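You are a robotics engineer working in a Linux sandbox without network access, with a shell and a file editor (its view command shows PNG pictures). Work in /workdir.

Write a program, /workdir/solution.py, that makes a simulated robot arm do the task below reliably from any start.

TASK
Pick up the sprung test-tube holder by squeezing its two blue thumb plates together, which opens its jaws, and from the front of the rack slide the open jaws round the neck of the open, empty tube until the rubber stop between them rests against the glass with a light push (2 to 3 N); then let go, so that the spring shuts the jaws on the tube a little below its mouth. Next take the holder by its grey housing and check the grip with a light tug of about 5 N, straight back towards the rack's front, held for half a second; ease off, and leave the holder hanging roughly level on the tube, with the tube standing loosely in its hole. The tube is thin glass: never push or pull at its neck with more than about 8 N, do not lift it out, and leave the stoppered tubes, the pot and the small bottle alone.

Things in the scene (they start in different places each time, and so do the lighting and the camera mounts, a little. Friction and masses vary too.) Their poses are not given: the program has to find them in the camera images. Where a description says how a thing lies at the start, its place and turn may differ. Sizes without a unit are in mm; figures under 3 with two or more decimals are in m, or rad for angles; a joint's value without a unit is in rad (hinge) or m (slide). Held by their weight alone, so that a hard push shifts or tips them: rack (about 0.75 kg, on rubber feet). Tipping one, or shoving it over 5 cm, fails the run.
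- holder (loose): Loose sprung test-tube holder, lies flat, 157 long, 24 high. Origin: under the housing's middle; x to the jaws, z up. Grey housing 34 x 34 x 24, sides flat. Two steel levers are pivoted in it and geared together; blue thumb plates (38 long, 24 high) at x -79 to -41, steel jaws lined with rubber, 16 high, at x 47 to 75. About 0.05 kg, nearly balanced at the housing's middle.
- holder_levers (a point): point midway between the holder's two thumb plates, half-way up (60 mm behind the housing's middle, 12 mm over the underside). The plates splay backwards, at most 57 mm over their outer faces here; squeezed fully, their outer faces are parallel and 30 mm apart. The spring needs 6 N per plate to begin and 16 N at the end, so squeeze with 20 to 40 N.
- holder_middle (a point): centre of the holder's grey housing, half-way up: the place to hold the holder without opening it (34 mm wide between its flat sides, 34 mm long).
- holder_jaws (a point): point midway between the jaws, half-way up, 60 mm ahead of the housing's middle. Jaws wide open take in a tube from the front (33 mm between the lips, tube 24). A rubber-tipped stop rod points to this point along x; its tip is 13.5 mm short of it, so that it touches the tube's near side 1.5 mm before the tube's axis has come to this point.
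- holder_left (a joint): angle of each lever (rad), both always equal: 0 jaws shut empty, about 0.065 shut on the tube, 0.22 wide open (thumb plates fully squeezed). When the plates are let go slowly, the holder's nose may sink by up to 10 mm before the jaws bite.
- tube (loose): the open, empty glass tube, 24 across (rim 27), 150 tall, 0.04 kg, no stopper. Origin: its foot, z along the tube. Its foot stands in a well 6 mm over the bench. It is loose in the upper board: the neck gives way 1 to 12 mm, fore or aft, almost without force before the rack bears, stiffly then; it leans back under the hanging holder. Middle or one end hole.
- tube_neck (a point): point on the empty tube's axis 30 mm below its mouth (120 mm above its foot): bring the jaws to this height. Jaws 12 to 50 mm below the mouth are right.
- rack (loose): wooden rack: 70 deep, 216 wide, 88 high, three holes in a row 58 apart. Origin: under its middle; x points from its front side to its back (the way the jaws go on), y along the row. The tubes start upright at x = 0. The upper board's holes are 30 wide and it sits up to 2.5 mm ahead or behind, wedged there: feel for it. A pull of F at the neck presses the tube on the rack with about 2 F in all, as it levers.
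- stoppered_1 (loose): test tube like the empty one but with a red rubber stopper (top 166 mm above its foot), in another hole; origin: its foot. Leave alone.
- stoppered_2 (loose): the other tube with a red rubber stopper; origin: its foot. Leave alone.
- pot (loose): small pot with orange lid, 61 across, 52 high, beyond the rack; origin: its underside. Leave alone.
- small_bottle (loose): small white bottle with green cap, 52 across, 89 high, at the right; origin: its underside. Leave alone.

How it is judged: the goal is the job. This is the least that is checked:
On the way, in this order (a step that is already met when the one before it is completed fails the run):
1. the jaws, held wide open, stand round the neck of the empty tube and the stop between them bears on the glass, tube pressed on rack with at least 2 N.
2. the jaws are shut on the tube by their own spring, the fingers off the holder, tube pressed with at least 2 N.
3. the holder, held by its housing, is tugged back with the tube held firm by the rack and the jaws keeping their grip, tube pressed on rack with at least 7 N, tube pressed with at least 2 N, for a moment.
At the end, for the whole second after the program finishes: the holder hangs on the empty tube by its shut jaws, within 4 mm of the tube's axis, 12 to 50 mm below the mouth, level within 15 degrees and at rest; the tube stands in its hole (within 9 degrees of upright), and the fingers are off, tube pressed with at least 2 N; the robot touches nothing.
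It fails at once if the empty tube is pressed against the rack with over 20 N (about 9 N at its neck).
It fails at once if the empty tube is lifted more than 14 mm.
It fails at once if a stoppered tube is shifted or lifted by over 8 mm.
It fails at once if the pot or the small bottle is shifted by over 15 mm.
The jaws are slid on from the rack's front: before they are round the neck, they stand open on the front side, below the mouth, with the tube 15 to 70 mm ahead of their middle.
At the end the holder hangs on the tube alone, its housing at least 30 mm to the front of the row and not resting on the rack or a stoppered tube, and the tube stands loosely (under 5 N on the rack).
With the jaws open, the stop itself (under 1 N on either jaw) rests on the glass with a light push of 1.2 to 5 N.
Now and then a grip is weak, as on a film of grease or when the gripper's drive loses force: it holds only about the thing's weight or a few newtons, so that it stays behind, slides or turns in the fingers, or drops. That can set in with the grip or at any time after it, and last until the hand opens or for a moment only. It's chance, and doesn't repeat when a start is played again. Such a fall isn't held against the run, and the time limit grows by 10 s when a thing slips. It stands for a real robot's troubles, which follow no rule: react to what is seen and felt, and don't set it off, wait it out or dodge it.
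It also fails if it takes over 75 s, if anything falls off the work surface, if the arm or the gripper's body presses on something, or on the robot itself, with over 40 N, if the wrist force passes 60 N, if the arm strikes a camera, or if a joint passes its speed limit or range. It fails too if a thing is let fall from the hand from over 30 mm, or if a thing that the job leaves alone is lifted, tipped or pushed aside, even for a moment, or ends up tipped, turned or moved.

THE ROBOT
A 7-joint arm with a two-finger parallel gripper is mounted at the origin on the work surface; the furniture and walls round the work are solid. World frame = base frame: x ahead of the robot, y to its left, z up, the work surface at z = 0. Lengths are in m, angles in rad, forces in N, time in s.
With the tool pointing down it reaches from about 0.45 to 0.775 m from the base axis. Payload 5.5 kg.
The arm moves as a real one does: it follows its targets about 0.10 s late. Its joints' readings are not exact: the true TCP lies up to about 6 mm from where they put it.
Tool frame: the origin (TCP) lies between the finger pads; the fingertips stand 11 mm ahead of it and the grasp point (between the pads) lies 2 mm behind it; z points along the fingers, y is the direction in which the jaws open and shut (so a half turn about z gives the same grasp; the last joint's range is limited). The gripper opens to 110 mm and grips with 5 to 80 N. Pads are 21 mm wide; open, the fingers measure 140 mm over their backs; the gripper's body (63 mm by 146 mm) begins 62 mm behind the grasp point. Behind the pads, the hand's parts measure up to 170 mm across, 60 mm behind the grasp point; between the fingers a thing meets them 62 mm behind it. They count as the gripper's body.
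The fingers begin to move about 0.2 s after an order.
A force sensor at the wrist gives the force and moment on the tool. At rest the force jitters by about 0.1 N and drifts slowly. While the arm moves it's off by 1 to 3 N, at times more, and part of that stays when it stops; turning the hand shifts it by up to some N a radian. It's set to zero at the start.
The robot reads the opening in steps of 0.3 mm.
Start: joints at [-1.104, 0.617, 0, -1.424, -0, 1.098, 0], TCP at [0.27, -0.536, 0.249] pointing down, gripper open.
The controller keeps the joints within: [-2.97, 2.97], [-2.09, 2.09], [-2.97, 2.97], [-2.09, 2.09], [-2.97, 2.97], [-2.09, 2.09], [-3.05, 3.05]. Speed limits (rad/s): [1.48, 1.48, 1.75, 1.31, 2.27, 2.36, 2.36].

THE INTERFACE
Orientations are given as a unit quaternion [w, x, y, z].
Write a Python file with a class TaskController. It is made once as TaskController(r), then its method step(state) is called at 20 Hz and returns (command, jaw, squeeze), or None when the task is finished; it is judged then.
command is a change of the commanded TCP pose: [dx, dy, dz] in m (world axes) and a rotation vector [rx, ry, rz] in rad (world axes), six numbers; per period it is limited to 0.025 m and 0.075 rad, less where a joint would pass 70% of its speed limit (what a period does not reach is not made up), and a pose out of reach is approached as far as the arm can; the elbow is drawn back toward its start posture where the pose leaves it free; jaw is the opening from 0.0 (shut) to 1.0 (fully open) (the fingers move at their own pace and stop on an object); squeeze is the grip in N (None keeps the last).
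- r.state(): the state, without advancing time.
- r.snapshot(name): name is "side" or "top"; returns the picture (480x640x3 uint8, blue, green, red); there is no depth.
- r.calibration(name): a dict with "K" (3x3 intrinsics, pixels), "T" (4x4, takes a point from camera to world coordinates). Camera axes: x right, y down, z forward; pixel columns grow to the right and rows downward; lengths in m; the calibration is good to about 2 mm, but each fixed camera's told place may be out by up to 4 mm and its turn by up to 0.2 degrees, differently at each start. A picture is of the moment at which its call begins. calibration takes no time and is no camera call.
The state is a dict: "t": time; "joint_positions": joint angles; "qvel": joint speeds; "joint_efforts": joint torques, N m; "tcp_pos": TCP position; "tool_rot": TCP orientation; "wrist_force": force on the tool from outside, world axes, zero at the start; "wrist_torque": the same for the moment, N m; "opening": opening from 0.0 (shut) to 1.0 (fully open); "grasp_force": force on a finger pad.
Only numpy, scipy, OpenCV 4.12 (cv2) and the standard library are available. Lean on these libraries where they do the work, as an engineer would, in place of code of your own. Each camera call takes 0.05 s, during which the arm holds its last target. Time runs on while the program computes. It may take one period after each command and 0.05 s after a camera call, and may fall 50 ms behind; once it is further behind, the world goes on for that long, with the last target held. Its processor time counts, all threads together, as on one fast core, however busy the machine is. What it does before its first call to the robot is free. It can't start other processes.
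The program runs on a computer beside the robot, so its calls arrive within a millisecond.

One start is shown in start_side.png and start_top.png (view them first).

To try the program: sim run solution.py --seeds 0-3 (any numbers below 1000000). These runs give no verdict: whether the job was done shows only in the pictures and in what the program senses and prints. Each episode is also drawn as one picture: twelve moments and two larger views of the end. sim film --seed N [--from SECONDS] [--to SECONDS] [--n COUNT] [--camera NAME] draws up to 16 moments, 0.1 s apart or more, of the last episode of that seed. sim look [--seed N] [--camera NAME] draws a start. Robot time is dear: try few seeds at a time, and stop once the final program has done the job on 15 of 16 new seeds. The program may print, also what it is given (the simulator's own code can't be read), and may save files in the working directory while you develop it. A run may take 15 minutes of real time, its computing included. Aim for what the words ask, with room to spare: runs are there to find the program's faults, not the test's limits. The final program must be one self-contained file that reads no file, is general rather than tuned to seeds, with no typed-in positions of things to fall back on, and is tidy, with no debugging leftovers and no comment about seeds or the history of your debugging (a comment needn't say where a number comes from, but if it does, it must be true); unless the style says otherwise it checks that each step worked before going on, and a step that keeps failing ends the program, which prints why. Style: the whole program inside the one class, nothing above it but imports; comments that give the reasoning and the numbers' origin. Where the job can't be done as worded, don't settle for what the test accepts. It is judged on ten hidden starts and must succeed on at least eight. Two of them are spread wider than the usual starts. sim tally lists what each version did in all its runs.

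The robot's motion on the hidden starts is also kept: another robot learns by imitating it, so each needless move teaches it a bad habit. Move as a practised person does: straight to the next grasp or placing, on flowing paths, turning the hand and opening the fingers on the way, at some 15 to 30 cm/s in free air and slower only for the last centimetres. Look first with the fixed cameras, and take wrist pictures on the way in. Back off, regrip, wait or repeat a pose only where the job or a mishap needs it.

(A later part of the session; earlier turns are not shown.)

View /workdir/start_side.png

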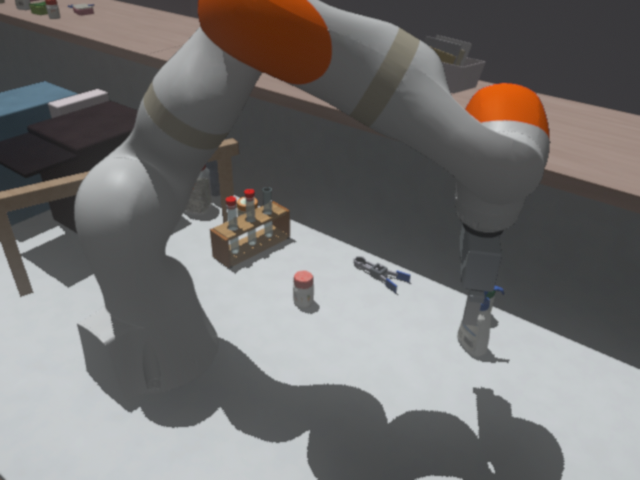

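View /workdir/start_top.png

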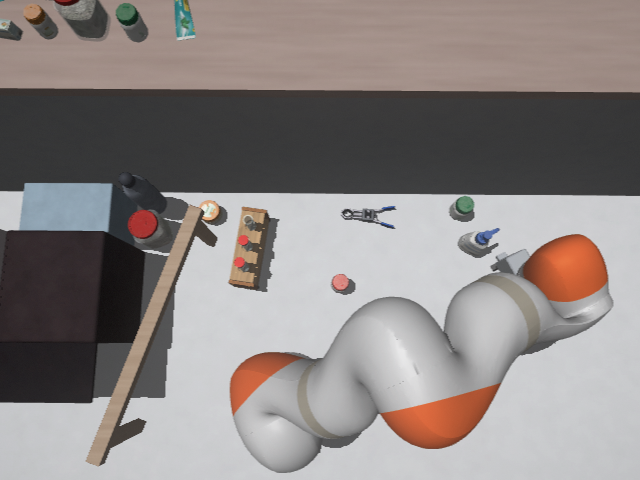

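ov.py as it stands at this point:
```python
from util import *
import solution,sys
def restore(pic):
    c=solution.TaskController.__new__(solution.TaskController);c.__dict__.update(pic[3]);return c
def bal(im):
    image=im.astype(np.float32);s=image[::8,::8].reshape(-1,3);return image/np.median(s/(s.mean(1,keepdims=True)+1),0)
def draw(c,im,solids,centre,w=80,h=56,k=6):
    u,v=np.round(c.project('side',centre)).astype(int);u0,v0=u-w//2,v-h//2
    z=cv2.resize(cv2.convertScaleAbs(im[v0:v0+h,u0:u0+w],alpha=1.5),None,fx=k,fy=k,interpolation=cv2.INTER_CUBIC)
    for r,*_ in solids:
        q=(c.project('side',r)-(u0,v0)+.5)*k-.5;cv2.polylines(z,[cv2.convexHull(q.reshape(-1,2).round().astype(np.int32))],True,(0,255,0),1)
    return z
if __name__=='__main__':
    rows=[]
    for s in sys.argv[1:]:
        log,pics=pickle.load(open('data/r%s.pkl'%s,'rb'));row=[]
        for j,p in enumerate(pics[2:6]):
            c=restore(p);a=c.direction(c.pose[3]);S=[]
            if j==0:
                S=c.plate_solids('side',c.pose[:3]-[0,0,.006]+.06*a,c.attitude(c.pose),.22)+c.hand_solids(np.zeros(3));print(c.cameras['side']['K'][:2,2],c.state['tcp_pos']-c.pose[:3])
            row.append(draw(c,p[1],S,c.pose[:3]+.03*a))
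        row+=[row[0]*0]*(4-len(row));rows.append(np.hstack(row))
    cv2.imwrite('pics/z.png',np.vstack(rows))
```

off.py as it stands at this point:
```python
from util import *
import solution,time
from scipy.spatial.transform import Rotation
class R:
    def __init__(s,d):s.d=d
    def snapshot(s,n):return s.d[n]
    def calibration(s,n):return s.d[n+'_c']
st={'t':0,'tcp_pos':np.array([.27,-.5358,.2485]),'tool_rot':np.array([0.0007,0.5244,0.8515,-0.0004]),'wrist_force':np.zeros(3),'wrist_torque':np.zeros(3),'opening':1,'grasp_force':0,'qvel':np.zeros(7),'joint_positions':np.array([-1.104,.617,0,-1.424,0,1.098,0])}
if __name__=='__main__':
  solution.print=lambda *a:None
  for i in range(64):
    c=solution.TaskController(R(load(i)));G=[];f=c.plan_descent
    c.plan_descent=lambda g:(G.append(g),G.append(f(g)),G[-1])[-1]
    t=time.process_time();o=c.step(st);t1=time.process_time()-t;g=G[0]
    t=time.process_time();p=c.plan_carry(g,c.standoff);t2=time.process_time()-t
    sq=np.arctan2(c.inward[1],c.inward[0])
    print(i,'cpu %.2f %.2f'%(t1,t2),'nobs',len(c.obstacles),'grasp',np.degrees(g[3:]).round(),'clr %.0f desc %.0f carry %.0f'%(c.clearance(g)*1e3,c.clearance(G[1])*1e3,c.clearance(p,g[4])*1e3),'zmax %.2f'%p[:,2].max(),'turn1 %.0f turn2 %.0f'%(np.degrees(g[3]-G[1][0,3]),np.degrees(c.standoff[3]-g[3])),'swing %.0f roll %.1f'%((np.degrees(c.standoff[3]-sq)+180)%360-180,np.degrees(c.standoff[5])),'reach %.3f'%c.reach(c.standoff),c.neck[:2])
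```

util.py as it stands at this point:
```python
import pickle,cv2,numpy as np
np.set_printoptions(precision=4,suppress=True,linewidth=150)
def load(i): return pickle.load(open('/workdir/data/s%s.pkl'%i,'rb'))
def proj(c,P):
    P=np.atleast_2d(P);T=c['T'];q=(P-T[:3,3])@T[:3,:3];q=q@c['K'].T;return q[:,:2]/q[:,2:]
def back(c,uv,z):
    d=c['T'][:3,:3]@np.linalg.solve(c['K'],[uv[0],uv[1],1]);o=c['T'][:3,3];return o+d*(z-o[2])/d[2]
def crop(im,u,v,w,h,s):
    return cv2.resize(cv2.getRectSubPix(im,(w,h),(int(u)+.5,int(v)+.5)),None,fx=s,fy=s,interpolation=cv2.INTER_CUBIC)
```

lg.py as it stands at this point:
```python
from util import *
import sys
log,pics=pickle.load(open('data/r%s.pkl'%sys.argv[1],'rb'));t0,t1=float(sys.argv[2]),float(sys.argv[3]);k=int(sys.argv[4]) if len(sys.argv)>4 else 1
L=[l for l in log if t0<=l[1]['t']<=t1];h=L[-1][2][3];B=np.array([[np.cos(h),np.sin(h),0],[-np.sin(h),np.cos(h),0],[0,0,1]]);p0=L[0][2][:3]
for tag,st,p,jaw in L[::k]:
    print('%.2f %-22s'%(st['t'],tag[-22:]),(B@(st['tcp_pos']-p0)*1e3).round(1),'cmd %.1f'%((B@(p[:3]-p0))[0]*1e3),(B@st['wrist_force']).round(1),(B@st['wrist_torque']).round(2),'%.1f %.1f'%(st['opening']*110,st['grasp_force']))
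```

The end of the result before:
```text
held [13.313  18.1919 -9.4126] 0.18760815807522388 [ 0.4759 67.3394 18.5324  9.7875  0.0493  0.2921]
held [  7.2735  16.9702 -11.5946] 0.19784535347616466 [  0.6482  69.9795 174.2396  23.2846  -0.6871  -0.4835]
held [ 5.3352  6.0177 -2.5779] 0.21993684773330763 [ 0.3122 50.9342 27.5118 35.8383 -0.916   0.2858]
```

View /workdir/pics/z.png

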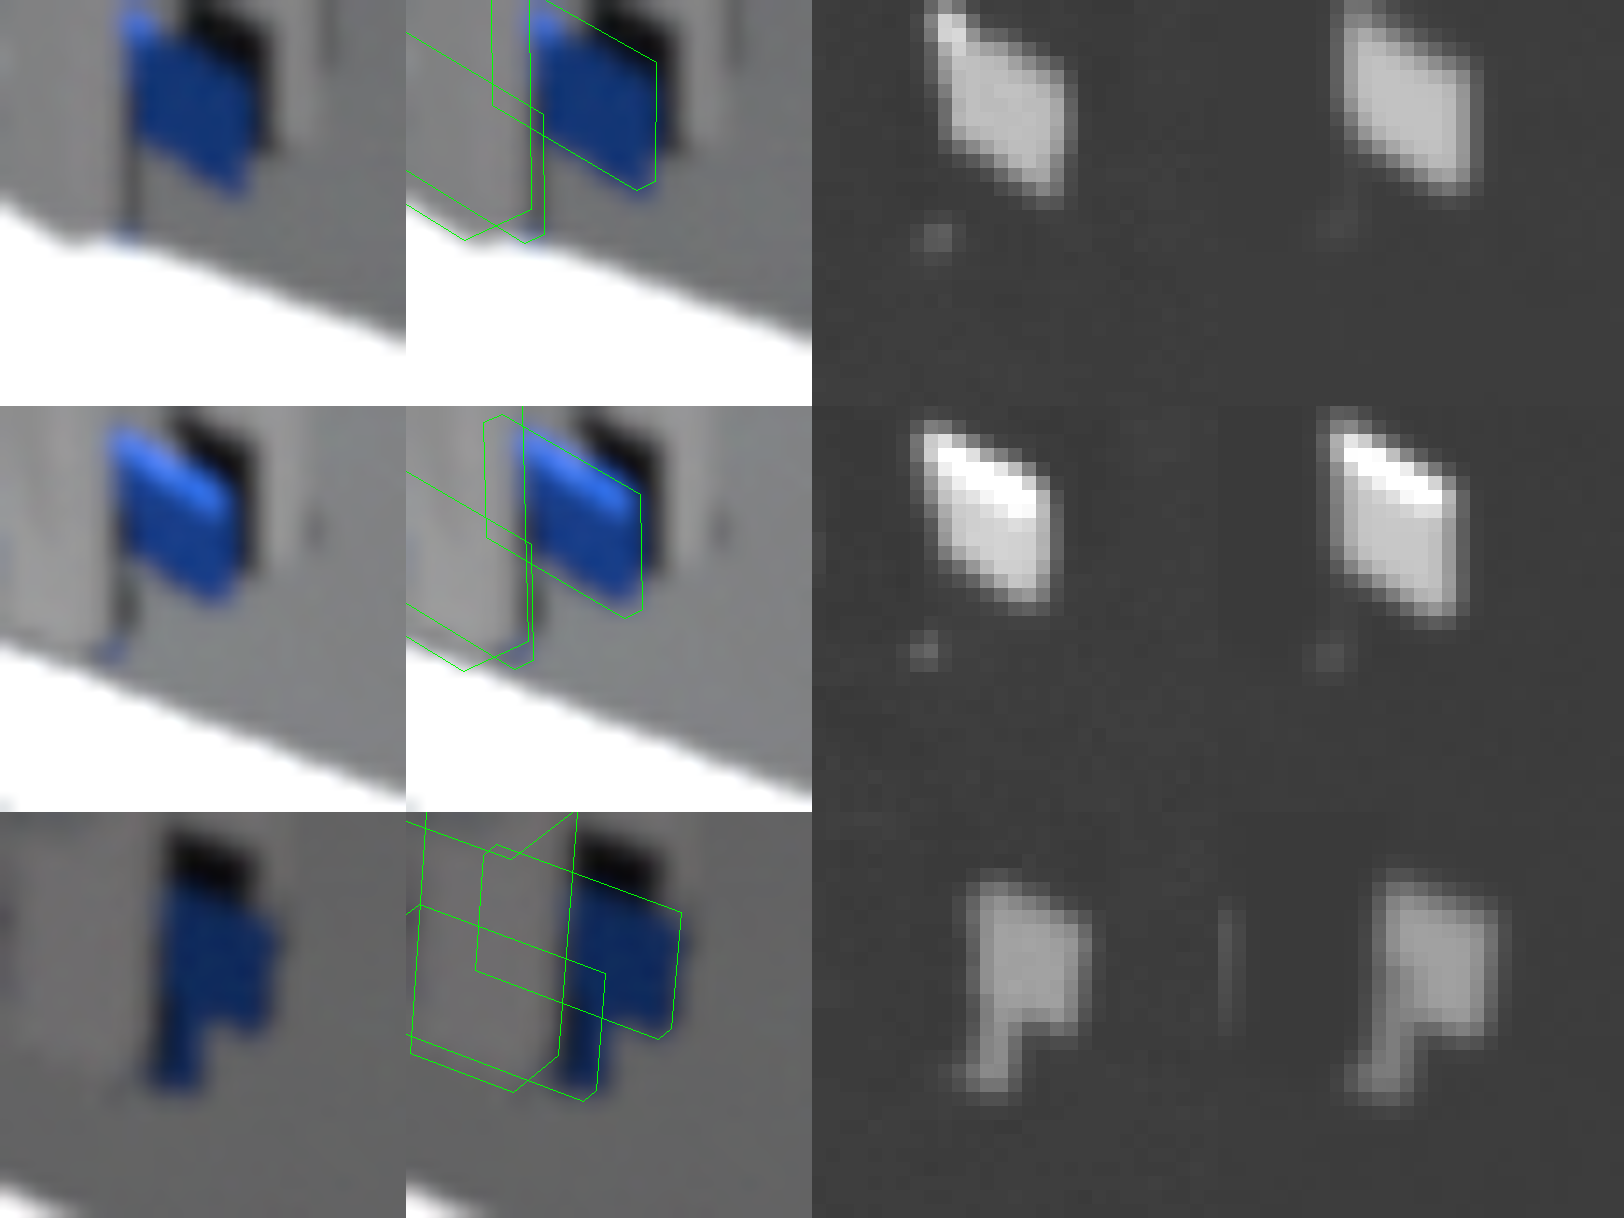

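```bash
cd /workdir; cat > ov3.py <<'E'
from ov import *
from scipy.spatial.transform import Rotation as Rot
rows=[]
for s in sys.argv[1:]:
    log,pics=pickle.load(open('data/r%s.pkl'%s,'rb'));p=pics[2];c=restore(p);c.backdrop=bal(pics[1][1]);side=bal(p[1])
    print(np.degrees((Rot.from_quat(c.state['tool_rot'],scalar_first=True)*c.sent_rot.inv()).as_rotvec()),c.grasp,c.pose,c.neck)
    j=c.see_held(side);A=c.attitude(c.pose);m=j-A.apply([.06,0,0]);T=lambda B:(B@A.as_matrix().T+m,)
    S=c.plate_solids('side',m,A,.22)+[T(c.box((-.017,.017),(-.017,.017),(-.012,.012))),T(c.box((-.01,.01),(-.012,.012),(.012,.012))),T(c.box((.047,.075),(-.02,-.018),(-.008,.008))),T(c.box((.047,.075),(.02,.022),(-.008,.008)))]
    a=np.arange(12)*np.pi/6
    for ce,_,r,h in c.obstacles[1:4]: S.append((np.c_[ce[0]+r*np.cos(a),ce[1]+r*np.sin(a),a*0+h][None],))
    rows.append(np.hstack([draw(c,p[1],[],m+A.apply([.05,0,0]),110,60,8),draw(c,p[1],S,m+A.apply([.05,0,0]),110,60,8)]))
cv2.imwrite('pics/z.png',np.vstack(rows))
E
python3 ov3.py 0 2 3
```

View /workdir/pics/z.png

```text
[-0.0001 -0.0003  0.0068] [ 0.4668 -0.1003  0.018  -2.154   0.      0.    ] [ 0.4407 -0.1246  0.132   1.3111  0.      0.    ] [0.483  0.0349 0.126 ]
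held [13.313  18.1919 -9.4126] 0.18760815807522388 [ 0.4759 67.3394 18.5324  9.7875  0.0493  0.2921]
[-0.0003  0.003  -0.0007] [ 0.5164 -0.2033  0.018  -2.3484  0.      0.    ] [ 0.4596 -0.0425  0.132  -4.9336  0.      0.    ] [0.4958 0.1185 0.126 ]
held [  7.2735  16.9702 -11.5946] 0.19784535347616466 [  0.6482  69.9795 174.2396  23.2846  -0.6871  -0.4835]
[0.0002 0.0013 0.0003] [ 0.3854 -0.2647  0.018   0.7951  0.      0.    ] [ 0.4875 -0.1415  0.132   1.6213  0.      0.    ] [0.4792 0.0233 0.126 ]
held [ 5.3352  6.0177 -2.5779] 0.21993684773330763 [ 0.3122 50.9342 27.5118 35.8383 -0.916   0.2858]
```

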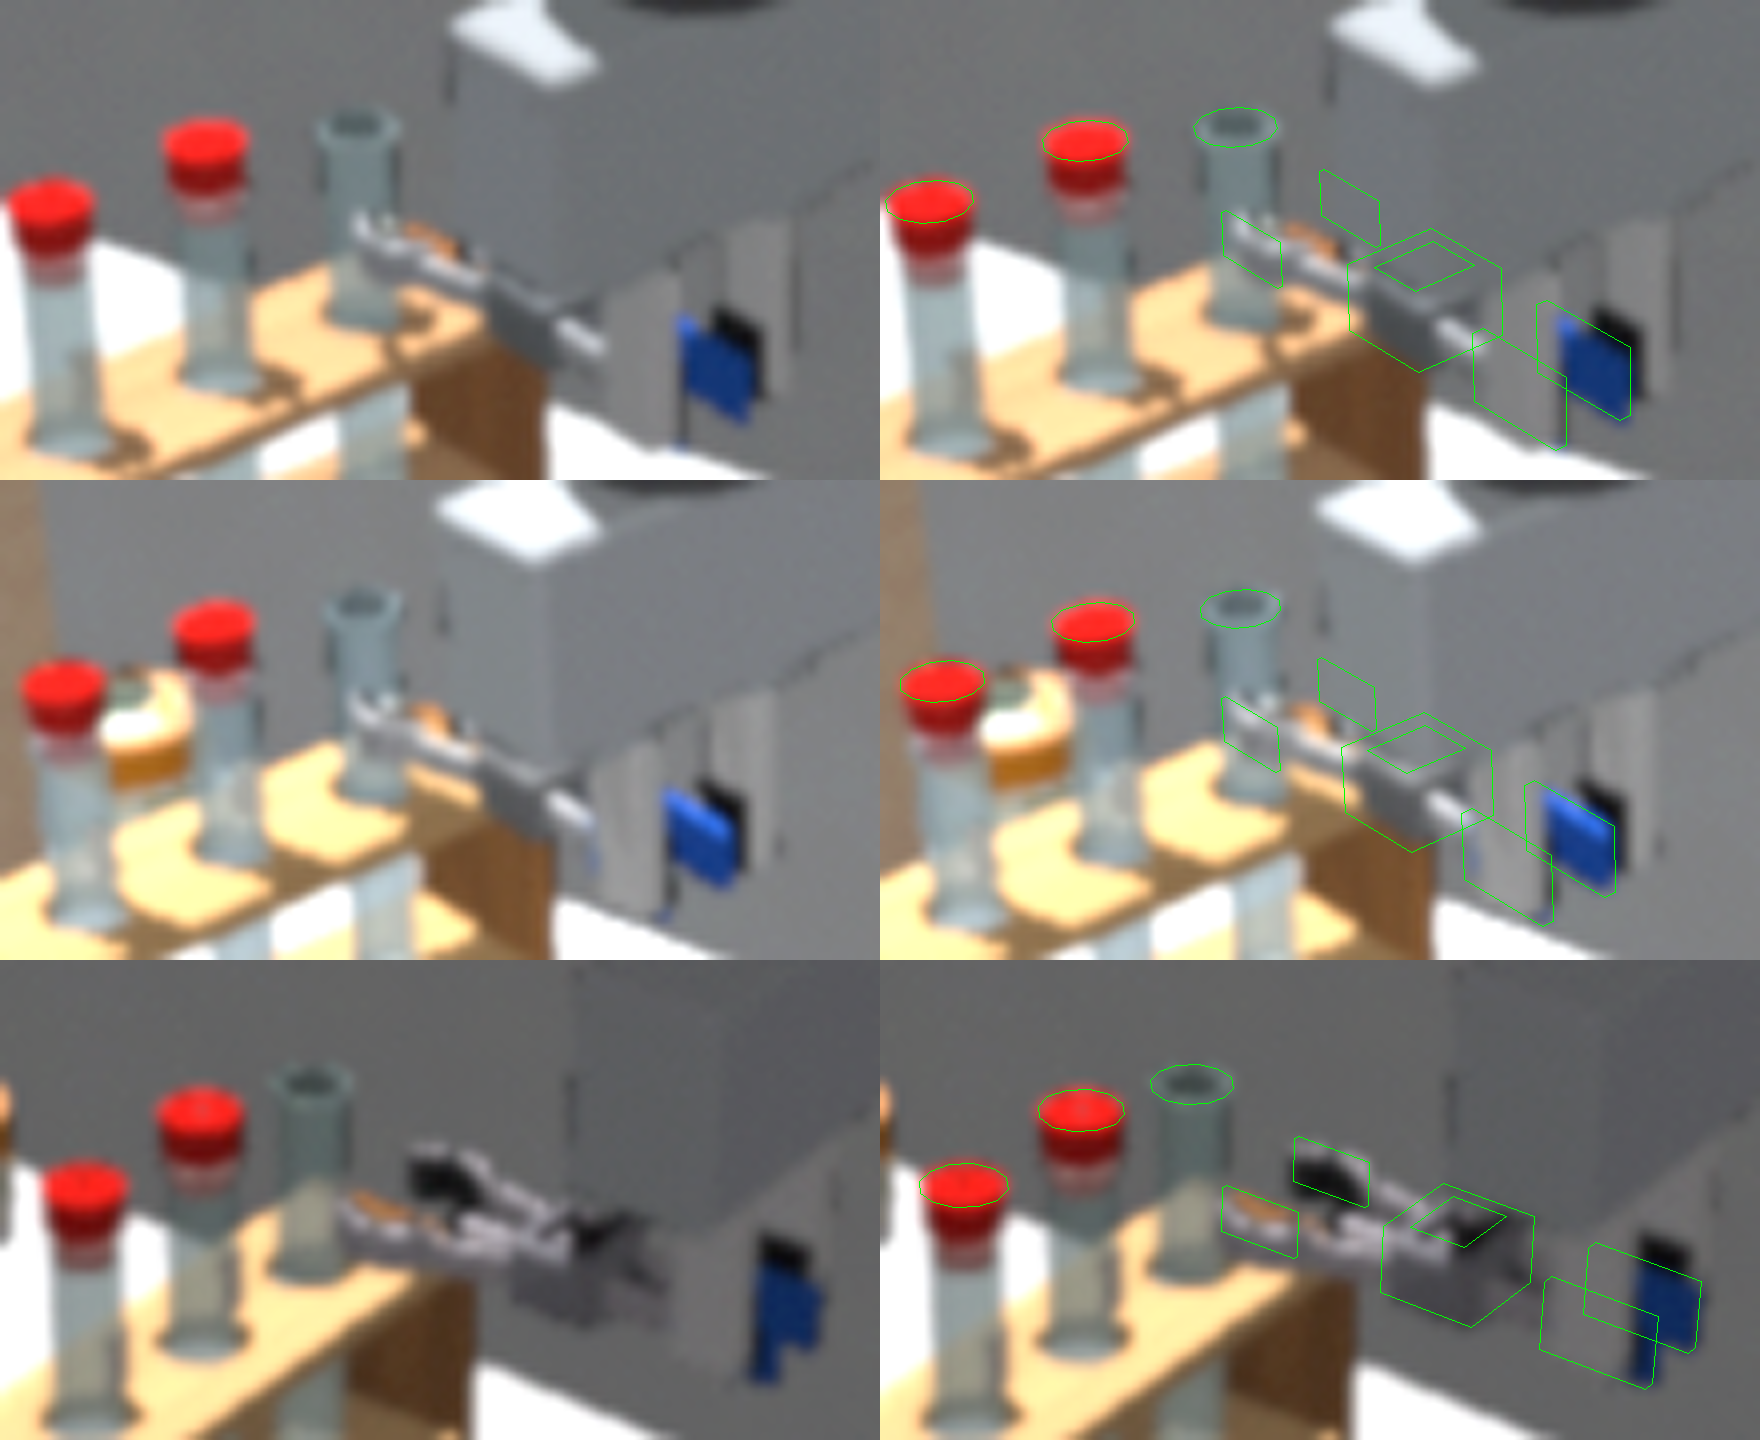

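```bash
cd /workdir; cat > avg.py <<'E'
from off import *
solution.print=lambda *a:None
top=[];near=[];far=[];hs=[];keep=[]
def warp(c,n,im,P,shape): return cv2.remap(im,c.project(n,P).astype(np.float32).reshape(*shape,2),None,cv2.INTER_CUBIC)
for i in range(64):
    d=load(i);c=solution.TaskController(R(d));c.cameras={n:d[n+'_c'] for n in('top','side')}
    T,S=c.look('top'),c.look('side');m,h=c.find_holder(T);c.find_rack(T,S,m);A=Rotation.from_euler('Z',h)
    x,e,_=c.fit('side',S[...,0]-S[...,2],lambda x:c.plate_solids('side',m+[x[0]*1e-3,x[1]*1e-3,0],A,0),2,m+A.apply([-.06,0,0]),18)
    ms=m+[x[0]*1e-3,x[1]*1e-3,0]
    X,Y=np.meshgrid(np.arange(-90,90,.1)/1e3,np.arange(40,-40,-.1)/1e3)
    w=warp(c,'top',T,m+A.apply(np.c_[X.ravel(),Y.ravel(),X.ravel()*0+.010]),X.shape);w=w/np.median(w)*200;top+=[w,w[::-1]]
    eye=A.inv().apply(c.cameras['side']['T'][:3,3]-m);s=np.sign(eye[1])
    if abs(eye[1])>1.5*abs(eye[0]) and e<.36:
        X,Z=np.meshgrid(np.arange(-90,90,.1)/1e3,np.arange(25,-25,-.1)/1e3);X=X.ravel()
        Yp=np.where(X<-.02,.0155+-X*.2236,.017)
        w=warp(c,'side',S,ms+A.apply(np.c_[X,s*Yp,Z.ravel()]),Z.shape);near.append(w/np.median(w[-30:])*220)
print(len(near))
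a=np.mean(top,0);b=np.mean(near,0)
for im,o in((a,0),(b,50)): im[o::100]=(0,0,255);im[:,::100]=(0,0,255)
cv2.imwrite('pics/z.png',np.vstack([a,b]).clip(0,255).astype(np.uint8))
E
python3 avg.py
```

View /workdir/pics/z.png

```text
25
```

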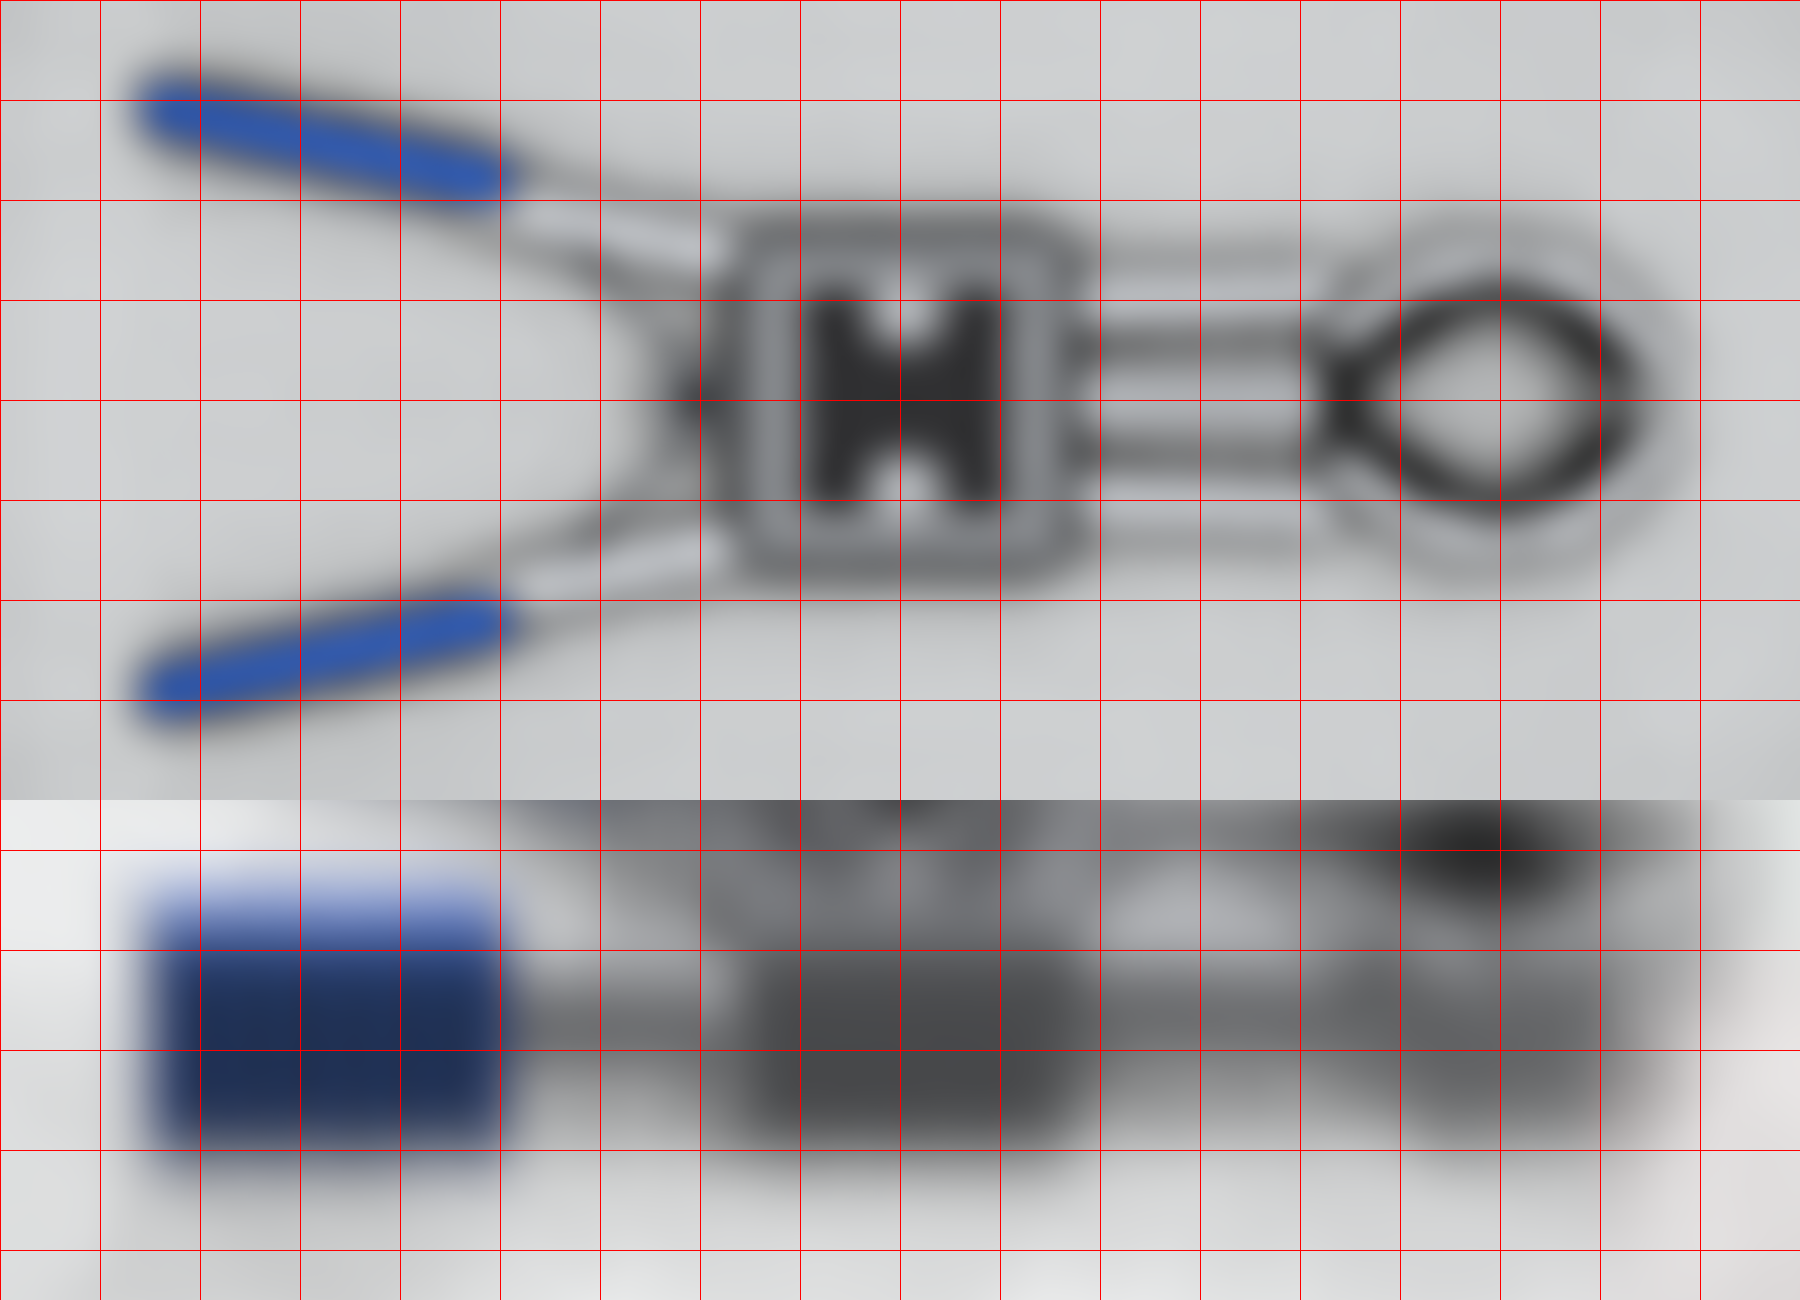

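```bash
cd /workdir; python3 - <<'E'
from util import *
for s in (0,3):
    log,pics=pickle.load(open('data/r%d.pkl'%s,'rb'));last=None
    for l in log:
        if l[0]!=last: print('%.2f %s;'%(l[1]['t'],l[0]),end=' ');last=l[0]
    print()
E
python3 lg.py 3 8.0 12.2; python3 lg.py 3 19.3 27.2 2
```

```text
0.00 pick/follow; 2.75 pick/await_grip; 3.20 carry/follow; 6.55 carry/settle; 6.95 slide_on; 10.90 slide_on/press; 11.50 let_go/follow; 12.05 let_go/wait; 12.35 let_go; 13.70 let_go/follow; 14.55 let_go/wait; 14.85 let_go; 15.80 let_go/follow; 16.35 let_go/wait; 16.65 let_go/follow; 17.05 let_go/press; 17.95 let_go/let_go/wait; 18.65 tug/follow; 19.30 tug/wait; 19.50 tug/await_grip; 19.70 tug/press; 27.00 tug/wait; 27.40 tug/follow; 28.15 tug/settle; 28.25 ; 
0.00 pick/follow; 2.35 pick/await_grip; 2.80 carry/follow; 4.40 carry/settle; 4.90 slide_on; 9.50 slide_on/press; 10.40 let_go/follow; 10.95 let_go/wait; 11.25 let_go; 11.40 let_go/follow; 11.90 let_go/wait; 12.20 let_go; 14.40 let_go/follow; 15.25 let_go/wait; 15.55 let_go/follow; 15.95 let_go/press; 16.95 let_go/let_go/wait; 17.65 tug/follow; 18.30 tug/wait; 18.50 tug/await_grip; 18.70 tug/press; 24.60 tug/wait; 25.00 tug/follow; 25.75 tug/settle; 25.85 ; 
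8.00 slide_on               [-1.  0. -0.] cmd 0.0 [-0.4  0.1 -0.7] [-0.    0.04 -0.01] 28.9 35.0
8.05 slide_on               [-0.6  0.  -0. ] cmd 0.4 [-0.6 -0.2 -0.6] [-0.    0.04 -0.01] 28.9 35.0
8.10 slide_on               [-0.3  0.  -0. ] cmd 0.7 [-0.5 -0.2 -0.7] [-0.    0.04 -0.  ] 28.9 35.0
8.15 slide_on               [ 0.1  0.  -0. ] cmd 1.0 [-0.6 -0.  -0.7] [-0.01  0.05 -0.01] 28.9 35.0
8.20 slide_on               [ 0.4  0.  -0. ] cmd 1.4 [-0.7  0.2 -0.9] [-0.    0.04 -0.  ] 28.9 35.0
8.25 slide_on               [ 0.8  0.  -0. ] cmd 1.8 [-0.3  0.1 -0.9] [ 0.    0.04 -0.01] 28.9 35.0
8.30 slide_on               [ 1.1  0.  -0. ] cmd 2.1 [-0.3  0.2 -0.4] [-0.01  0.05 -0.01] 28.9 35.0
8.35 slide_on               [ 1.5  0.  -0. ] cmd 2.5 [-0.5 -0.3 -0.7] [-0.01  0.05 -0.01] 28.9 35.0
8.40 slide_on               [ 1.8  0.  -0. ] cmd 2.8 [-0.9  0.1 -0.6] [ 0.    0.05 -0.01] 28.9 35.0
8.45 slide_on               [ 2.2  0.  -0. ] cmd 3.2 [-0.6 -0.1 -0.8] [ 0.01  0.05 -0.  ] 28.9 35.0
8.50 slide_on               [ 2.5  0.  -0. ] cmd 3.5 [-0.6 -0.  -0.7] [-0.    0.04 -0.  ] 28.9 35.0
8.55 slide_on               [ 2.9  0.  -0. ] cmd 3.9 [-0.6 -0.2 -1. ] [-0.    0.05 -0.  ] 28.9 35.0
8.60 slide_on               [ 3.2  0.  -0. ] cmd 4.2 [-0.3 -0.1 -0.8] [-0.01  0.05 -0.  ] 28.9 35.0
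8.65 slide_on               [ 3.6  0.  -0. ] cmd 4.6 [-0.2 -0.1 -0.6] [-0.    0.04 -0.01] 28.9 35.0
8.70 slide_on               [ 3.9  0.  -0. ] cmd 4.9 [-0.4 -0.  -0.9] [-0.    0.04 -0.01] 28.9 35.0
8.75 slide_on               [ 4.3  0.  -0. ] cmd 5.3 [-0.3 -0.  -1. ] [-0.    0.04  0.  ] 28.9 35.0
8.80 slide_on               [ 4.6  0.  -0. ] cmd 5.6 [-0.2  0.2 -0.8] [0.   0.04 0.  ] 28.9 35.0
8.85 slide_on               [ 5.  0. -0.] cmd 6.0 [-0.4  0.1 -0.8] [-0.    0.05 -0.  ] 28.9 35.0
8.90 slide_on               [ 5.3  0.  -0. ] cmd 6.3 [-0.5 -0.1 -1.1] [ 0.    0.05 -0.01] 28.9 35.0
8.95 slide_on               [ 5.7  0.  -0. ] cmd 6.7 [-0.4 -0.  -0.7] [-0.01  0.05 -0.  ] 28.9 35.0
9.00 slide_on               [ 6.  0. -0.] cmd 7.0 [-0.6 -0.5 -0.9] [-0.    0.04  0.  ] 28.9 35.0
9.05 slide_on               [ 6.4  0.  -0. ] cmd 7.4 [ 0.1 -0.2 -1.1] [-0.    0.04 -0.  ] 28.9 35.0
9.10 slide_on               [ 6.7  0.  -0. ] cmd 7.7 [-0.1 -0.5 -0.9] [-0.    0.05  0.  ] 28.9 35.0
9.15 slide_on               [ 7.1  0.  -0. ] cmd 8.1 [-0.5 -0.3 -0.8] [0.   0.04 0.  ] 28.9 35.0
9.20 slide_on               [ 7.4  0.  -0. ] cmd 8.4 [-0.4 -0.  -0.9] [-0.    0.04 -0.  ] 28.9 35.0
9.25 slide_on               [ 7.8  0.  -0. ] cmd 8.8 [-0.2  0.2 -0.6] [ 0.    0.05 -0.  ] 28.9 35.0
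9.30 slide_on               [ 8.1  0.  -0. ] cmd 9.1 [-0.5  0.2 -0.4] [-0.    0.05  0.  ] 28.9 35.0
9.35 slide_on               [ 8.5  0.  -0. ] cmd 9.5 [-0.5  0.2 -0.6] [-0.01  0.08 -0.01] 28.9 35.0
9.40 slide_on               [ 8.8 -0.  -0. ] cmd 9.8 [-0.7  0.1 -0.5] [-0.03  0.09 -0.02] 28.9 35.0
9.45 slide_on               [ 9.2 -0.  -0. ] cmd 9.2 [-1.2 -0.  -0.4] [-0.06  0.13 -0.04] 28.9 35.0
9.50 slide_on/press         [ 9.4 -0.   0. ] cmd 9.3 [-1.1 -0.6 -0.4] [-0.1   0.17 -0.06] 28.9 35.0
9.55 slide_on/press         [ 9.4 -0.   0. ] cmd 9.4 [-1.2 -0.2 -0.4] [-0.08  0.15 -0.05] 28.9 35.0
9.60 slide_on/press         [ 9.3 -0.   0. ] cmd 9.5 [-1.  -0.1 -0.5] [-0.06  0.12 -0.03] 28.9 35.0
9.65 slide_on/press         [ 9.3 -0.   0. ] cmd 9.6 [-1.  -0.2 -0.7] [-0.06  0.12 -0.04] 28.9 35.0
9.70 slide_on/press         [ 9.4 -0.   0. ] cmd 9.8 [-1.1 -0.1 -0.6] [-0.08  0.16 -0.05] 28.9 35.0
9.75 slide_on/press         [ 9.5 -0.   0. ] cmd 9.9 [-1.2 -0.7 -0.4] [-0.1   0.2  -0.07] 28.9 35.0
9.80 slide_on/press         [ 9.6 -0.   0. ] cmd 10.0 [-1.4 -0.5 -0.5] [-0.13  0.24 -0.08] 28.9 35.0
9.85 slide_on/press         [ 9.7 -0.1  0. ] cmd 10.1 [-1.7 -0.8 -0.4] [-0.14  0.28 -0.1 ] 28.9 35.0
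9.90 slide_on/press         [ 9.8 -0.1  0. ] cmd 10.1 [-1.9 -0.7 -0.3] [-0.16  0.31 -0.1 ] 28.9 35.0
9.95 slide_on/press         [ 9.9 -0.1  0. ] cmd 10.2 [-2.2 -0.8 -0.4] [-0.17  0.35 -0.11] 28.9 35.0
10.00 slide_on/press         [ 9.9 -0.1  0. ] cmd 10.2 [-2.3 -0.8 -0.6] [-0.19  0.39 -0.11] 28.9 35.0
10.05 slide_on/press         [10.  -0.1  0. ] cmd 10.3 [-2.3 -0.9 -0.6] [-0.19  0.42 -0.13] 28.9 35.0
10.10 slide_on/press         [10.  -0.1  0. ] cmd 10.3 [-2.4 -1.2 -0.5] [-0.19  0.44 -0.13] 28.9 35.0
10.15 slide_on/press         [10.1 -0.1  0. ] cmd 10.3 [-2.6 -1.  -0.5] [-0.2   0.46 -0.12] 28.9 35.0
10.20 slide_on/press         [10.1 -0.1  0. ] cmd 10.3 [-2.7 -0.9 -0.3] [-0.21  0.48 -0.14] 28.9 35.0
10.25 slide_on/press         [10.1 -0.1  0. ] cmd 10.3 [-2.7 -0.9 -0.5] [-0.2   0.49 -0.13] 28.9 35.0
10.30 slide_on/press         [10.1 -0.1  0. ] cmd 10.3 [-2.9 -0.9 -0.3] [-0.21  0.5  -0.13] 28.9 35.0
10.35 slide_on/press         [10.1 -0.1  0. ] cmd 10.3 [-2.8 -0.9 -0.4] [-0.2   0.5  -0.14] 28.9 35.0
10.40 let_go/follow          [10.1 -0.1  0. ] cmd 9.4 [-2.8 -0.9 -0.4] [-0.21  0.5  -0.13] 28.9 35.0
10.50 let_go/follow          [10.1 -0.1  0. ] cmd 6.6 [-2.2 -0.8  0. ] [-0.2   0.45 -0.14] 28.9 35.0
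10.55 let_go/follow          [ 9.6 -0.1  0. ] cmd 3.6 [ 0.3 -0.5 -0.3] [-0.12  0.11 -0.08] 28.9 35.0
10.60 let_go/follow          [ 8.2 -0.   0. ] cmd 1.9 [ 0.4  0.1 -0.8] [-0.   -0.02 -0.  ] 28.9 35.0
10.65 let_go/follow          [ 5.8 -0.  -0. ] cmd 1.3 [-0.5  1.  -1.8] [-0.    0.05 -0.01] 28.9 35.0
10.70 let_go/follow          [ 3.6  0.  -0. ] cmd 1.3 [-1.3 -0.4 -1.1] [-0.    0.1  -0.01] 28.9 35.0
10.75 let_go/follow          [ 2.2  0.1 -0. ] cmd 1.3 [-0.8 -0.8 -1.3] [-0.03  0.1  -0.01] 28.9 35.0
10.80 let_go/follow          [ 1.6  0.5 -0. ] cmd 1.3 [-0.4 -0.4 -0.7] [-0.04  0.07 -0.01] 28.9 35.0
10.85 let_go/follow          [ 1.4  1.6 -0.1] cmd 1.3 [ 0.  -0.7 -1.2] [-0.02  0.05 -0.  ] 28.9 35.0
10.90 let_go/follow          [ 1.3  2.8 -0. ] cmd 1.3 [-0.6  0.1 -0.9] [-0.01  0.04  0.  ] 28.9 35.0
10.95 let_go/wait            [ 1.3  4.2 -0. ] cmd 1.3 [ 0.   0.1 -0.9] [ 0.02  0.04 -0.  ] 28.9 35.0
11.00 let_go/wait            [1.3 5.2 0. ] cmd 1.3 [-0.4 -0.6 -0.8] [-0.05  0.02 -0.04] 28.9 35.0
11.05 let_go/wait            [1.3 5.7 0. ] cmd 1.3 [-0.2 -0.5 -0.5] [-0.14  0.02 -0.1 ] 28.9 35.0
11.10 let_go/wait            [1.3 5.8 0. ] cmd 1.3 [-0.3 -1.2 -0.6] [-0.19  0.02 -0.12] 28.9 35.0
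11.15 let_go/wait            [1.3 5.9 0. ] cmd 1.3 [-0.4 -1.3 -0.6] [-0.22  0.01 -0.13] 28.9 35.0
11.20 let_go/wait            [1.3 5.9 0. ] cmd 1.3 [-0.  -1.2 -0.5] [-0.22  0.01 -0.13] 28.9 35.0
11.25 let_go                 [1.3 5.9 0. ] cmd 1.3 [-0.1 -1.1 -0.7] [-0.22  0.   -0.13] 28.9 35.0
11.30 let_go                 [1.3 5.9 0. ] cmd 1.3 [-0.3 -1.4 -0.9] [-0.24  0.   -0.14] 28.9 35.0
11.35 let_go                 [1.3 6.1 0. ] cmd 1.3 [-0.  -1.7 -0.6] [-0.3   0.01 -0.17] 28.9 35.0
11.40 let_go/follow          [1.3 6.4 0. ] cmd 1.3 [-0.1 -2.2 -0.9] [-0.4  -0.   -0.22] 28.9 35.0
11.45 let_go/follow          [1.3 6.7 0. ] cmd 1.3 [ 0.  -1.7 -0.7] [-0.46 -0.01 -0.29] 28.9 35.0
11.50 let_go/follow          [1.3 6.4 0. ] cmd 1.3 [ 0.1 -1.2 -0.8] [-0.34 -0.01 -0.23] 28.9 35.0
11.55 let_go/follow          [1.3 5.6 0. ] cmd 1.3 [-0.1  0.  -0.5] [-0.07  0.01 -0.05] 28.9 35.0
11.60 let_go/follow          [1.3 4.4 0. ] cmd 1.3 [-0.4  0.2 -0.9] [0.02 0.04 0.  ] 28.9 35.0
11.65 let_go/follow          [1.3 3.  0. ] cmd 1.3 [-0.8 -0.3 -1. ] [ 0.01  0.03 -0.  ] 28.9 35.0
11.70 let_go/follow          [ 1.3  1.6 -0. ] cmd 1.3 [-0.2  0.1 -0.5] [0.01 0.04 0.  ] 28.9 35.0
11.75 let_go/follow          [ 1.3  0.1 -0. ] cmd 1.3 [-0.3 -0.2 -1.4] [ 0.    0.05 -0.  ] 28.9 35.0
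11.80 let_go/follow          [ 1.3 -1.3 -0. ] cmd 1.3 [-0.1  0.7 -1.2] [ 0.    0.04 -0.  ] 28.9 35.0
11.85 let_go/follow          [ 1.3 -2.8 -0. ] cmd 1.3 [-0.1 -0.2 -1.4] [ 0.01  0.04 -0.  ] 28.9 35.0
11.90 let_go/wait            [ 1.3 -4.2 -0. ] cmd 1.3 [-0.3 -0.8 -0.5] [-0.02  0.05  0.  ] 28.9 35.0
11.95 let_go/wait            [ 1.3 -5.2 -0. ] cmd 1.3 [ 0.2 -1.1 -1.1] [-0.03  0.04  0.  ] 28.9 35.0
12.00 let_go/wait            [ 1.3 -5.7 -0. ] cmd 1.3 [-0.  -0.6 -0.9] [-0.02  0.04  0.  ] 28.9 35.0
12.05 let_go/wait            [ 1.3 -5.9 -0. ] cmd 1.3 [-0.3 -0.1 -0.9] [-0.    0.05 -0.01] 28.9 35.0
12.10 let_go/wait            [ 1.3 -6.  -0. ] cmd 1.3 [-0.4  0.1 -0.7] [0.   0.04 0.  ] 28.9 35.0
12.15 let_go/wait            [ 1.3 -6.  -0. ] cmd 1.3 [-0.3  0.  -0.7] [ 0.    0.04 -0.  ] 28.9 35.0
12.20 let_go                 [ 1.3 -6.  -0. ] cmd 1.3 [-0.3  0.2 -0.9] [ 0.    0.04 -0.01] 28.9 35.0
19.30 tug/press              [ 0.6 -0.1  0. ] cmd 0.0 [ 2.4 -1.3 -0.6] [-0.21 -0.56 -0.06] 34.1 14.8
19.40 tug/press              [ 0.3 -0.1  0. ] cmd -0.3 [ 2.3 -1.3 -0.7] [-0.21 -0.6  -0.06] 34.1 14.8
19.50 tug/press              [-0.  -0.1  0. ] cmd -0.6 [ 2.4 -1.2 -0.6] [-0.22 -0.64 -0.07] 34.1 14.8
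19.60 tug/press              [-0.3 -0.1  0. ] cmd -0.9 [ 2.5 -1.3 -0.2] [-0.23 -0.64 -0.07] 34.1 14.8
19.70 tug/press              [-0.6 -0.1  0. ] cmd -1.1 [ 2.8 -1.6 -0.2] [-0.24 -0.68 -0.07] 34.1 14.8
19.80 tug/press              [-0.8 -0.1  0. ] cmd -1.4 [ 2.6 -1.5 -0. ] [-0.24 -0.7  -0.07] 34.1 14.8
19.90 tug/press              [-1.1 -0.1  0. ] cmd -1.6 [ 3.  -1.2  0.2] [-0.24 -0.71 -0.07] 34.1 14.8
20.00 tug/press              [-1.3 -0.1  0. ] cmd -1.8 [ 3.3 -1.2  0.3] [-0.24 -0.73 -0.06] 34.1 14.8
20.10 tug/press              [-1.6 -0.1  0. ] cmd -2.1 [ 2.9 -1.4  0.2] [-0.24 -0.73 -0.07] 34.1 14.8
20.20 tug/press              [-1.8 -0.1  0. ] cmd -2.3 [ 3.2 -1.3  0.3] [-0.24 -0.75 -0.07] 34.1 14.8
20.30 tug/press              [-2.  -0.1  0. ] cmd -2.5 [ 3.4 -1.1  0.4] [-0.25 -0.78 -0.07] 34.1 14.8
20.40 tug/press              [-2.2 -0.1  0. ] cmd -2.6 [ 3.3 -1.1  0.3] [-0.24 -0.79 -0.08] 34.1 14.8
20.50 tug/press              [-2.4 -0.1  0. ] cmd -2.8 [ 3.4 -1.1  0.5] [-0.25 -0.82 -0.07] 34.1 14.9
20.60 tug/press              [-2.5 -0.1  0. ] cmd -3.0 [ 3.3 -1.2  0.6] [-0.26 -0.84 -0.07] 34.1 14.9
20.70 tug/press              [-2.7 -0.1  0. ] cmd -3.2 [ 3.1 -1.3  0.5] [-0.32 -0.81 -0.09] 34.1 14.9
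20.80 tug/press              [-2.9 -0.1  0. ] cmd -3.4 [ 3.4 -1.4  0.5] [-0.29 -0.81 -0.09] 34.1 14.9
20.90 tug/press              [-3.1 -0.1  0. ] cmd -3.6 [ 3.  -1.1  0.3] [-0.22 -0.72 -0.06] 34.1 14.9
21.00 tug/press              [-3.3 -0.1  0. ] cmd -3.8 [ 3.4 -1.1  0.3] [-0.22 -0.76 -0.07] 34.1 14.9
21.10 tug/press              [-3.5 -0.1  0. ] cmd -4.0 [ 3.3 -1.   0.4] [-0.22 -0.78 -0.07] 34.1 14.9
21.20 tug/press              [-3.7 -0.1  0. ] cmd -4.2 [ 3.4 -1.4  0.3] [-0.22 -0.8  -0.06] 34.1 14.9
21.30 tug/press              [-3.9 -0.1  0. ] cmd -4.3 [ 3.2 -1.   0.4] [-0.23 -0.81 -0.06] 34.1 14.9
21.40 tug/press              [-4.1 -0.1  0. ] cmd -4.5 [ 3.3 -1.   0.8] [-0.23 -0.83 -0.07] 34.1 14.9
21.50 tug/press              [-4.2 -0.1  0. ] cmd -4.7 [ 3.4 -1.3  0.5] [-0.26 -0.83 -0.07] 34.1 14.9
21.60 tug/press              [-4.4 -0.1  0. ] cmd -4.8 [ 3.5 -1.1  0.6] [-0.25 -0.84 -0.08] 34.1 14.9
21.70 tug/press              [-4.6 -0.1  0. ] cmd -5.0 [ 3.1 -1.2  0.6] [-0.2  -0.71 -0.06] 34.1 14.9
21.80 tug/press              [-4.8 -0.1  0. ] cmd -5.3 [ 2.8 -1.1  0.1] [-0.21 -0.74 -0.06] 34.1 14.9
21.90 tug/press              [-5.  -0.1  0. ] cmd -5.5 [ 3.3 -1.3  0.1] [-0.21 -0.76 -0.06] 34.1 14.9
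22.00 tug/press              [-5.2 -0.1  0. ] cmd -5.7 [ 3.3 -1.2  0.2] [-0.21 -0.79 -0.06] 34.1 14.9
22.10 tug/press              [-5.4 -0.1  0. ] cmd -5.8 [ 3.3 -1.1  0.2] [-0.22 -0.8  -0.07] 34.1 14.9
22.20 tug/press              [-5.5 -0.1  0. ] cmd -6.0 [ 3.5 -1.   0.2] [-0.22 -0.83 -0.07] 34.1 14.9
22.30 tug/press              [-5.7 -0.1  0. ] cmd -6.1 [ 3.4 -1.   0.3] [-0.22 -0.84 -0.06] 34.1 14.9
22.40 tug/press              [-5.9 -0.1  0. ] cmd -6.3 [ 3.1 -0.7  0.2] [-0.18 -0.7  -0.05] 34.1 14.9
22.50 tug/press              [-6.1 -0.1  0. ] cmd -6.5 [ 3.1 -1.   0.2] [-0.19 -0.72 -0.05] 34.1 14.9
22.60 tug/press              [-6.3 -0.1  0. ] cmd -6.8 [ 3.1 -1.   0.4] [-0.18 -0.75 -0.06] 34.1 14.9
22.70 tug/press              [-6.5 -0.1  0. ] cmd -7.0 [ 3.2 -0.9  0.3] [-0.18 -0.77 -0.06] 34.1 14.9
22.80 tug/press              [-6.7 -0.1  0. ] cmd -6.5 [ 3.  -1.1  0.2] [-0.19 -0.78 -0.06] 34.1 14.9
22.90 tug/press              [-6.4 -0.1  0. ] cmd -6.0 [ 3.2 -1.   0.4] [-0.2  -0.75 -0.06] 34.1 14.9
23.00 tug/press              [-6.  -0.1  0. ] cmd -5.6 [ 2.8 -1.4  0.1] [-0.22 -0.7  -0.07] 34.1 14.9
23.10 tug/press              [-5.6 -0.1  0. ] cmd -5.1 [ 3.  -1.1  0.2] [-0.23 -0.65 -0.08] 34.1 14.9
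23.20 tug/press              [-5.1 -0.1  0. ] cmd -4.7 [ 2.7 -1.6  0.2] [-0.23 -0.6  -0.06] 34.1 14.9
23.30 tug/press              [-4.7 -0.1  0. ] cmd -4.3 [ 2.5 -1.9 -0.1] [-0.23 -0.54 -0.07] 34.1 14.9
23.40 tug/press              [-4.3 -0.1  0. ] cmd -4.0 [ 2.2 -1.7  0. ] [-0.24 -0.51 -0.07] 34.1 14.9
23.50 tug/press              [-4.  -0.1  0. ] cmd -3.6 [ 2.  -1.7 -0.3] [-0.23 -0.45 -0.08] 34.1 14.9
23.60 tug/press              [-3.6 -0.1  0. ] cmd -3.3 [ 1.9 -1.6 -0.2] [-0.24 -0.41 -0.08] 34.1 14.9
23.70 tug/press              [-3.3 -0.1  0. ] cmd -3.0 [ 1.9 -1.5 -0.1] [-0.24 -0.38 -0.08] 34.1 14.9
23.80 tug/press              [-3.  -0.1  0. ] cmd -2.7 [ 2.  -1.6 -0.3] [-0.24 -0.33 -0.08] 34.1 14.9
23.90 tug/press              [-2.7 -0.1  0. ] cmd -2.4 [ 1.8 -1.7  0.1] [-0.24 -0.3  -0.07] 34.1 14.9
24.00 tug/press              [-2.4 -0.1  0. ] cmd -2.1 [ 1.6 -1.6 -0.2] [-0.24 -0.26 -0.08] 34.1 14.9
24.10 tug/press              [-2.1 -0.1  0. ] cmd -1.9 [ 1.5 -1.5 -0.2] [-0.25 -0.23 -0.08] 34.1 14.9
24.20 tug/press              [-1.9 -0.1  0. ] cmd -1.6 [ 1.4 -1.7 -0.5] [-0.25 -0.21 -0.08] 34.1 14.9
24.30 tug/press              [-1.6 -0.1  0. ] cmd -1.4 [ 1.4 -1.3 -0.3] [-0.25 -0.18 -0.08] 34.1 14.9
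24.40 tug/press              [-1.4 -0.1  0. ] cmd -1.2 [ 0.9 -1.4 -0.3] [-0.25 -0.07 -0.08] 34.1 14.9
24.50 tug/press              [-1.3 -0.1  0. ] cmd -1.1 [ 0.2 -1.1 -0.2] [-0.21  0.07 -0.06] 34.1 14.9
24.60 tug/wait               [-1.2 -0.1  0. ] cmd -1.1 [-0.3 -1.1  0. ] [-0.18  0.13 -0.06] 34.1 14.9
24.70 tug/wait               [-1.2 -0.1  0. ] cmd -1.1 [-0.4 -1.1 -0.1] [-0.16  0.14 -0.05] 34.1 14.9
24.80 tug/wait               [-1.2 -0.1  0. ] cmd -1.1 [-0.4 -1.  -0.2] [-0.17  0.13 -0.05] 34.1 14.9
24.90 tug/wait               [-1.1  0.   0. ] cmd -1.1 [-0.1 -0.2 -0.2] [ 0.    0.01 -0.01] 59.7 0.0
25.00 tug/follow             [-1.1  0.  -0. ] cmd -1.1 [-0.2 -0.1 -0.2] [ 0.    0.01 -0.  ] 73.2 0.0
25.10 tug/follow             [-1.1  0.1  0.6] cmd -1.5 [ 0.3 -0.4 -1.3] [ 0.01  0.01 -0.  ] 74.7 0.0
25.20 tug/follow             [-1.3  0.2  5.3] cmd -3.7 [ 0.6  0.1 -1.5] [ 0.01 -0.01 -0.  ] 75.1 0.0
25.30 tug/follow             [-2.8  0.1 16.8] cmd -10.1 [ 0.1 -0.8 -1. ] [ 0.   -0.05 -0.01] 75.1 0.0
25.40 tug/follow             [-7.5 -0.  33.6] cmd -18.1 [ 1.4 -1.   1. ] [-0.01 -0.03  0.  ] 75.1 0.0
25.50 tug/follow             [-14.9  -0.2  48.9] cmd -25.0 [-1.   0.1  0.9] [0.   0.01 0.  ] 75.1 0.0
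25.60 tug/follow             [-22.2  -0.2  59.7] cmd -29.5 [-0.5 -0.2  1.4] [-0.    0.05  0.01] 75.1 0.0
25.70 tug/follow             [-27.7  -0.1  66.3] cmd -31.1 [-1.8  0.1  0.6] [ 0.    0.05 -0.  ] 75.1 0.0
25.80 tug/settle             [-30.5  -0.1  69.3] cmd -31.1 [-0.5 -0.4  0.8] [ 0.    0.05 -0.01] 75.1 0.0
```

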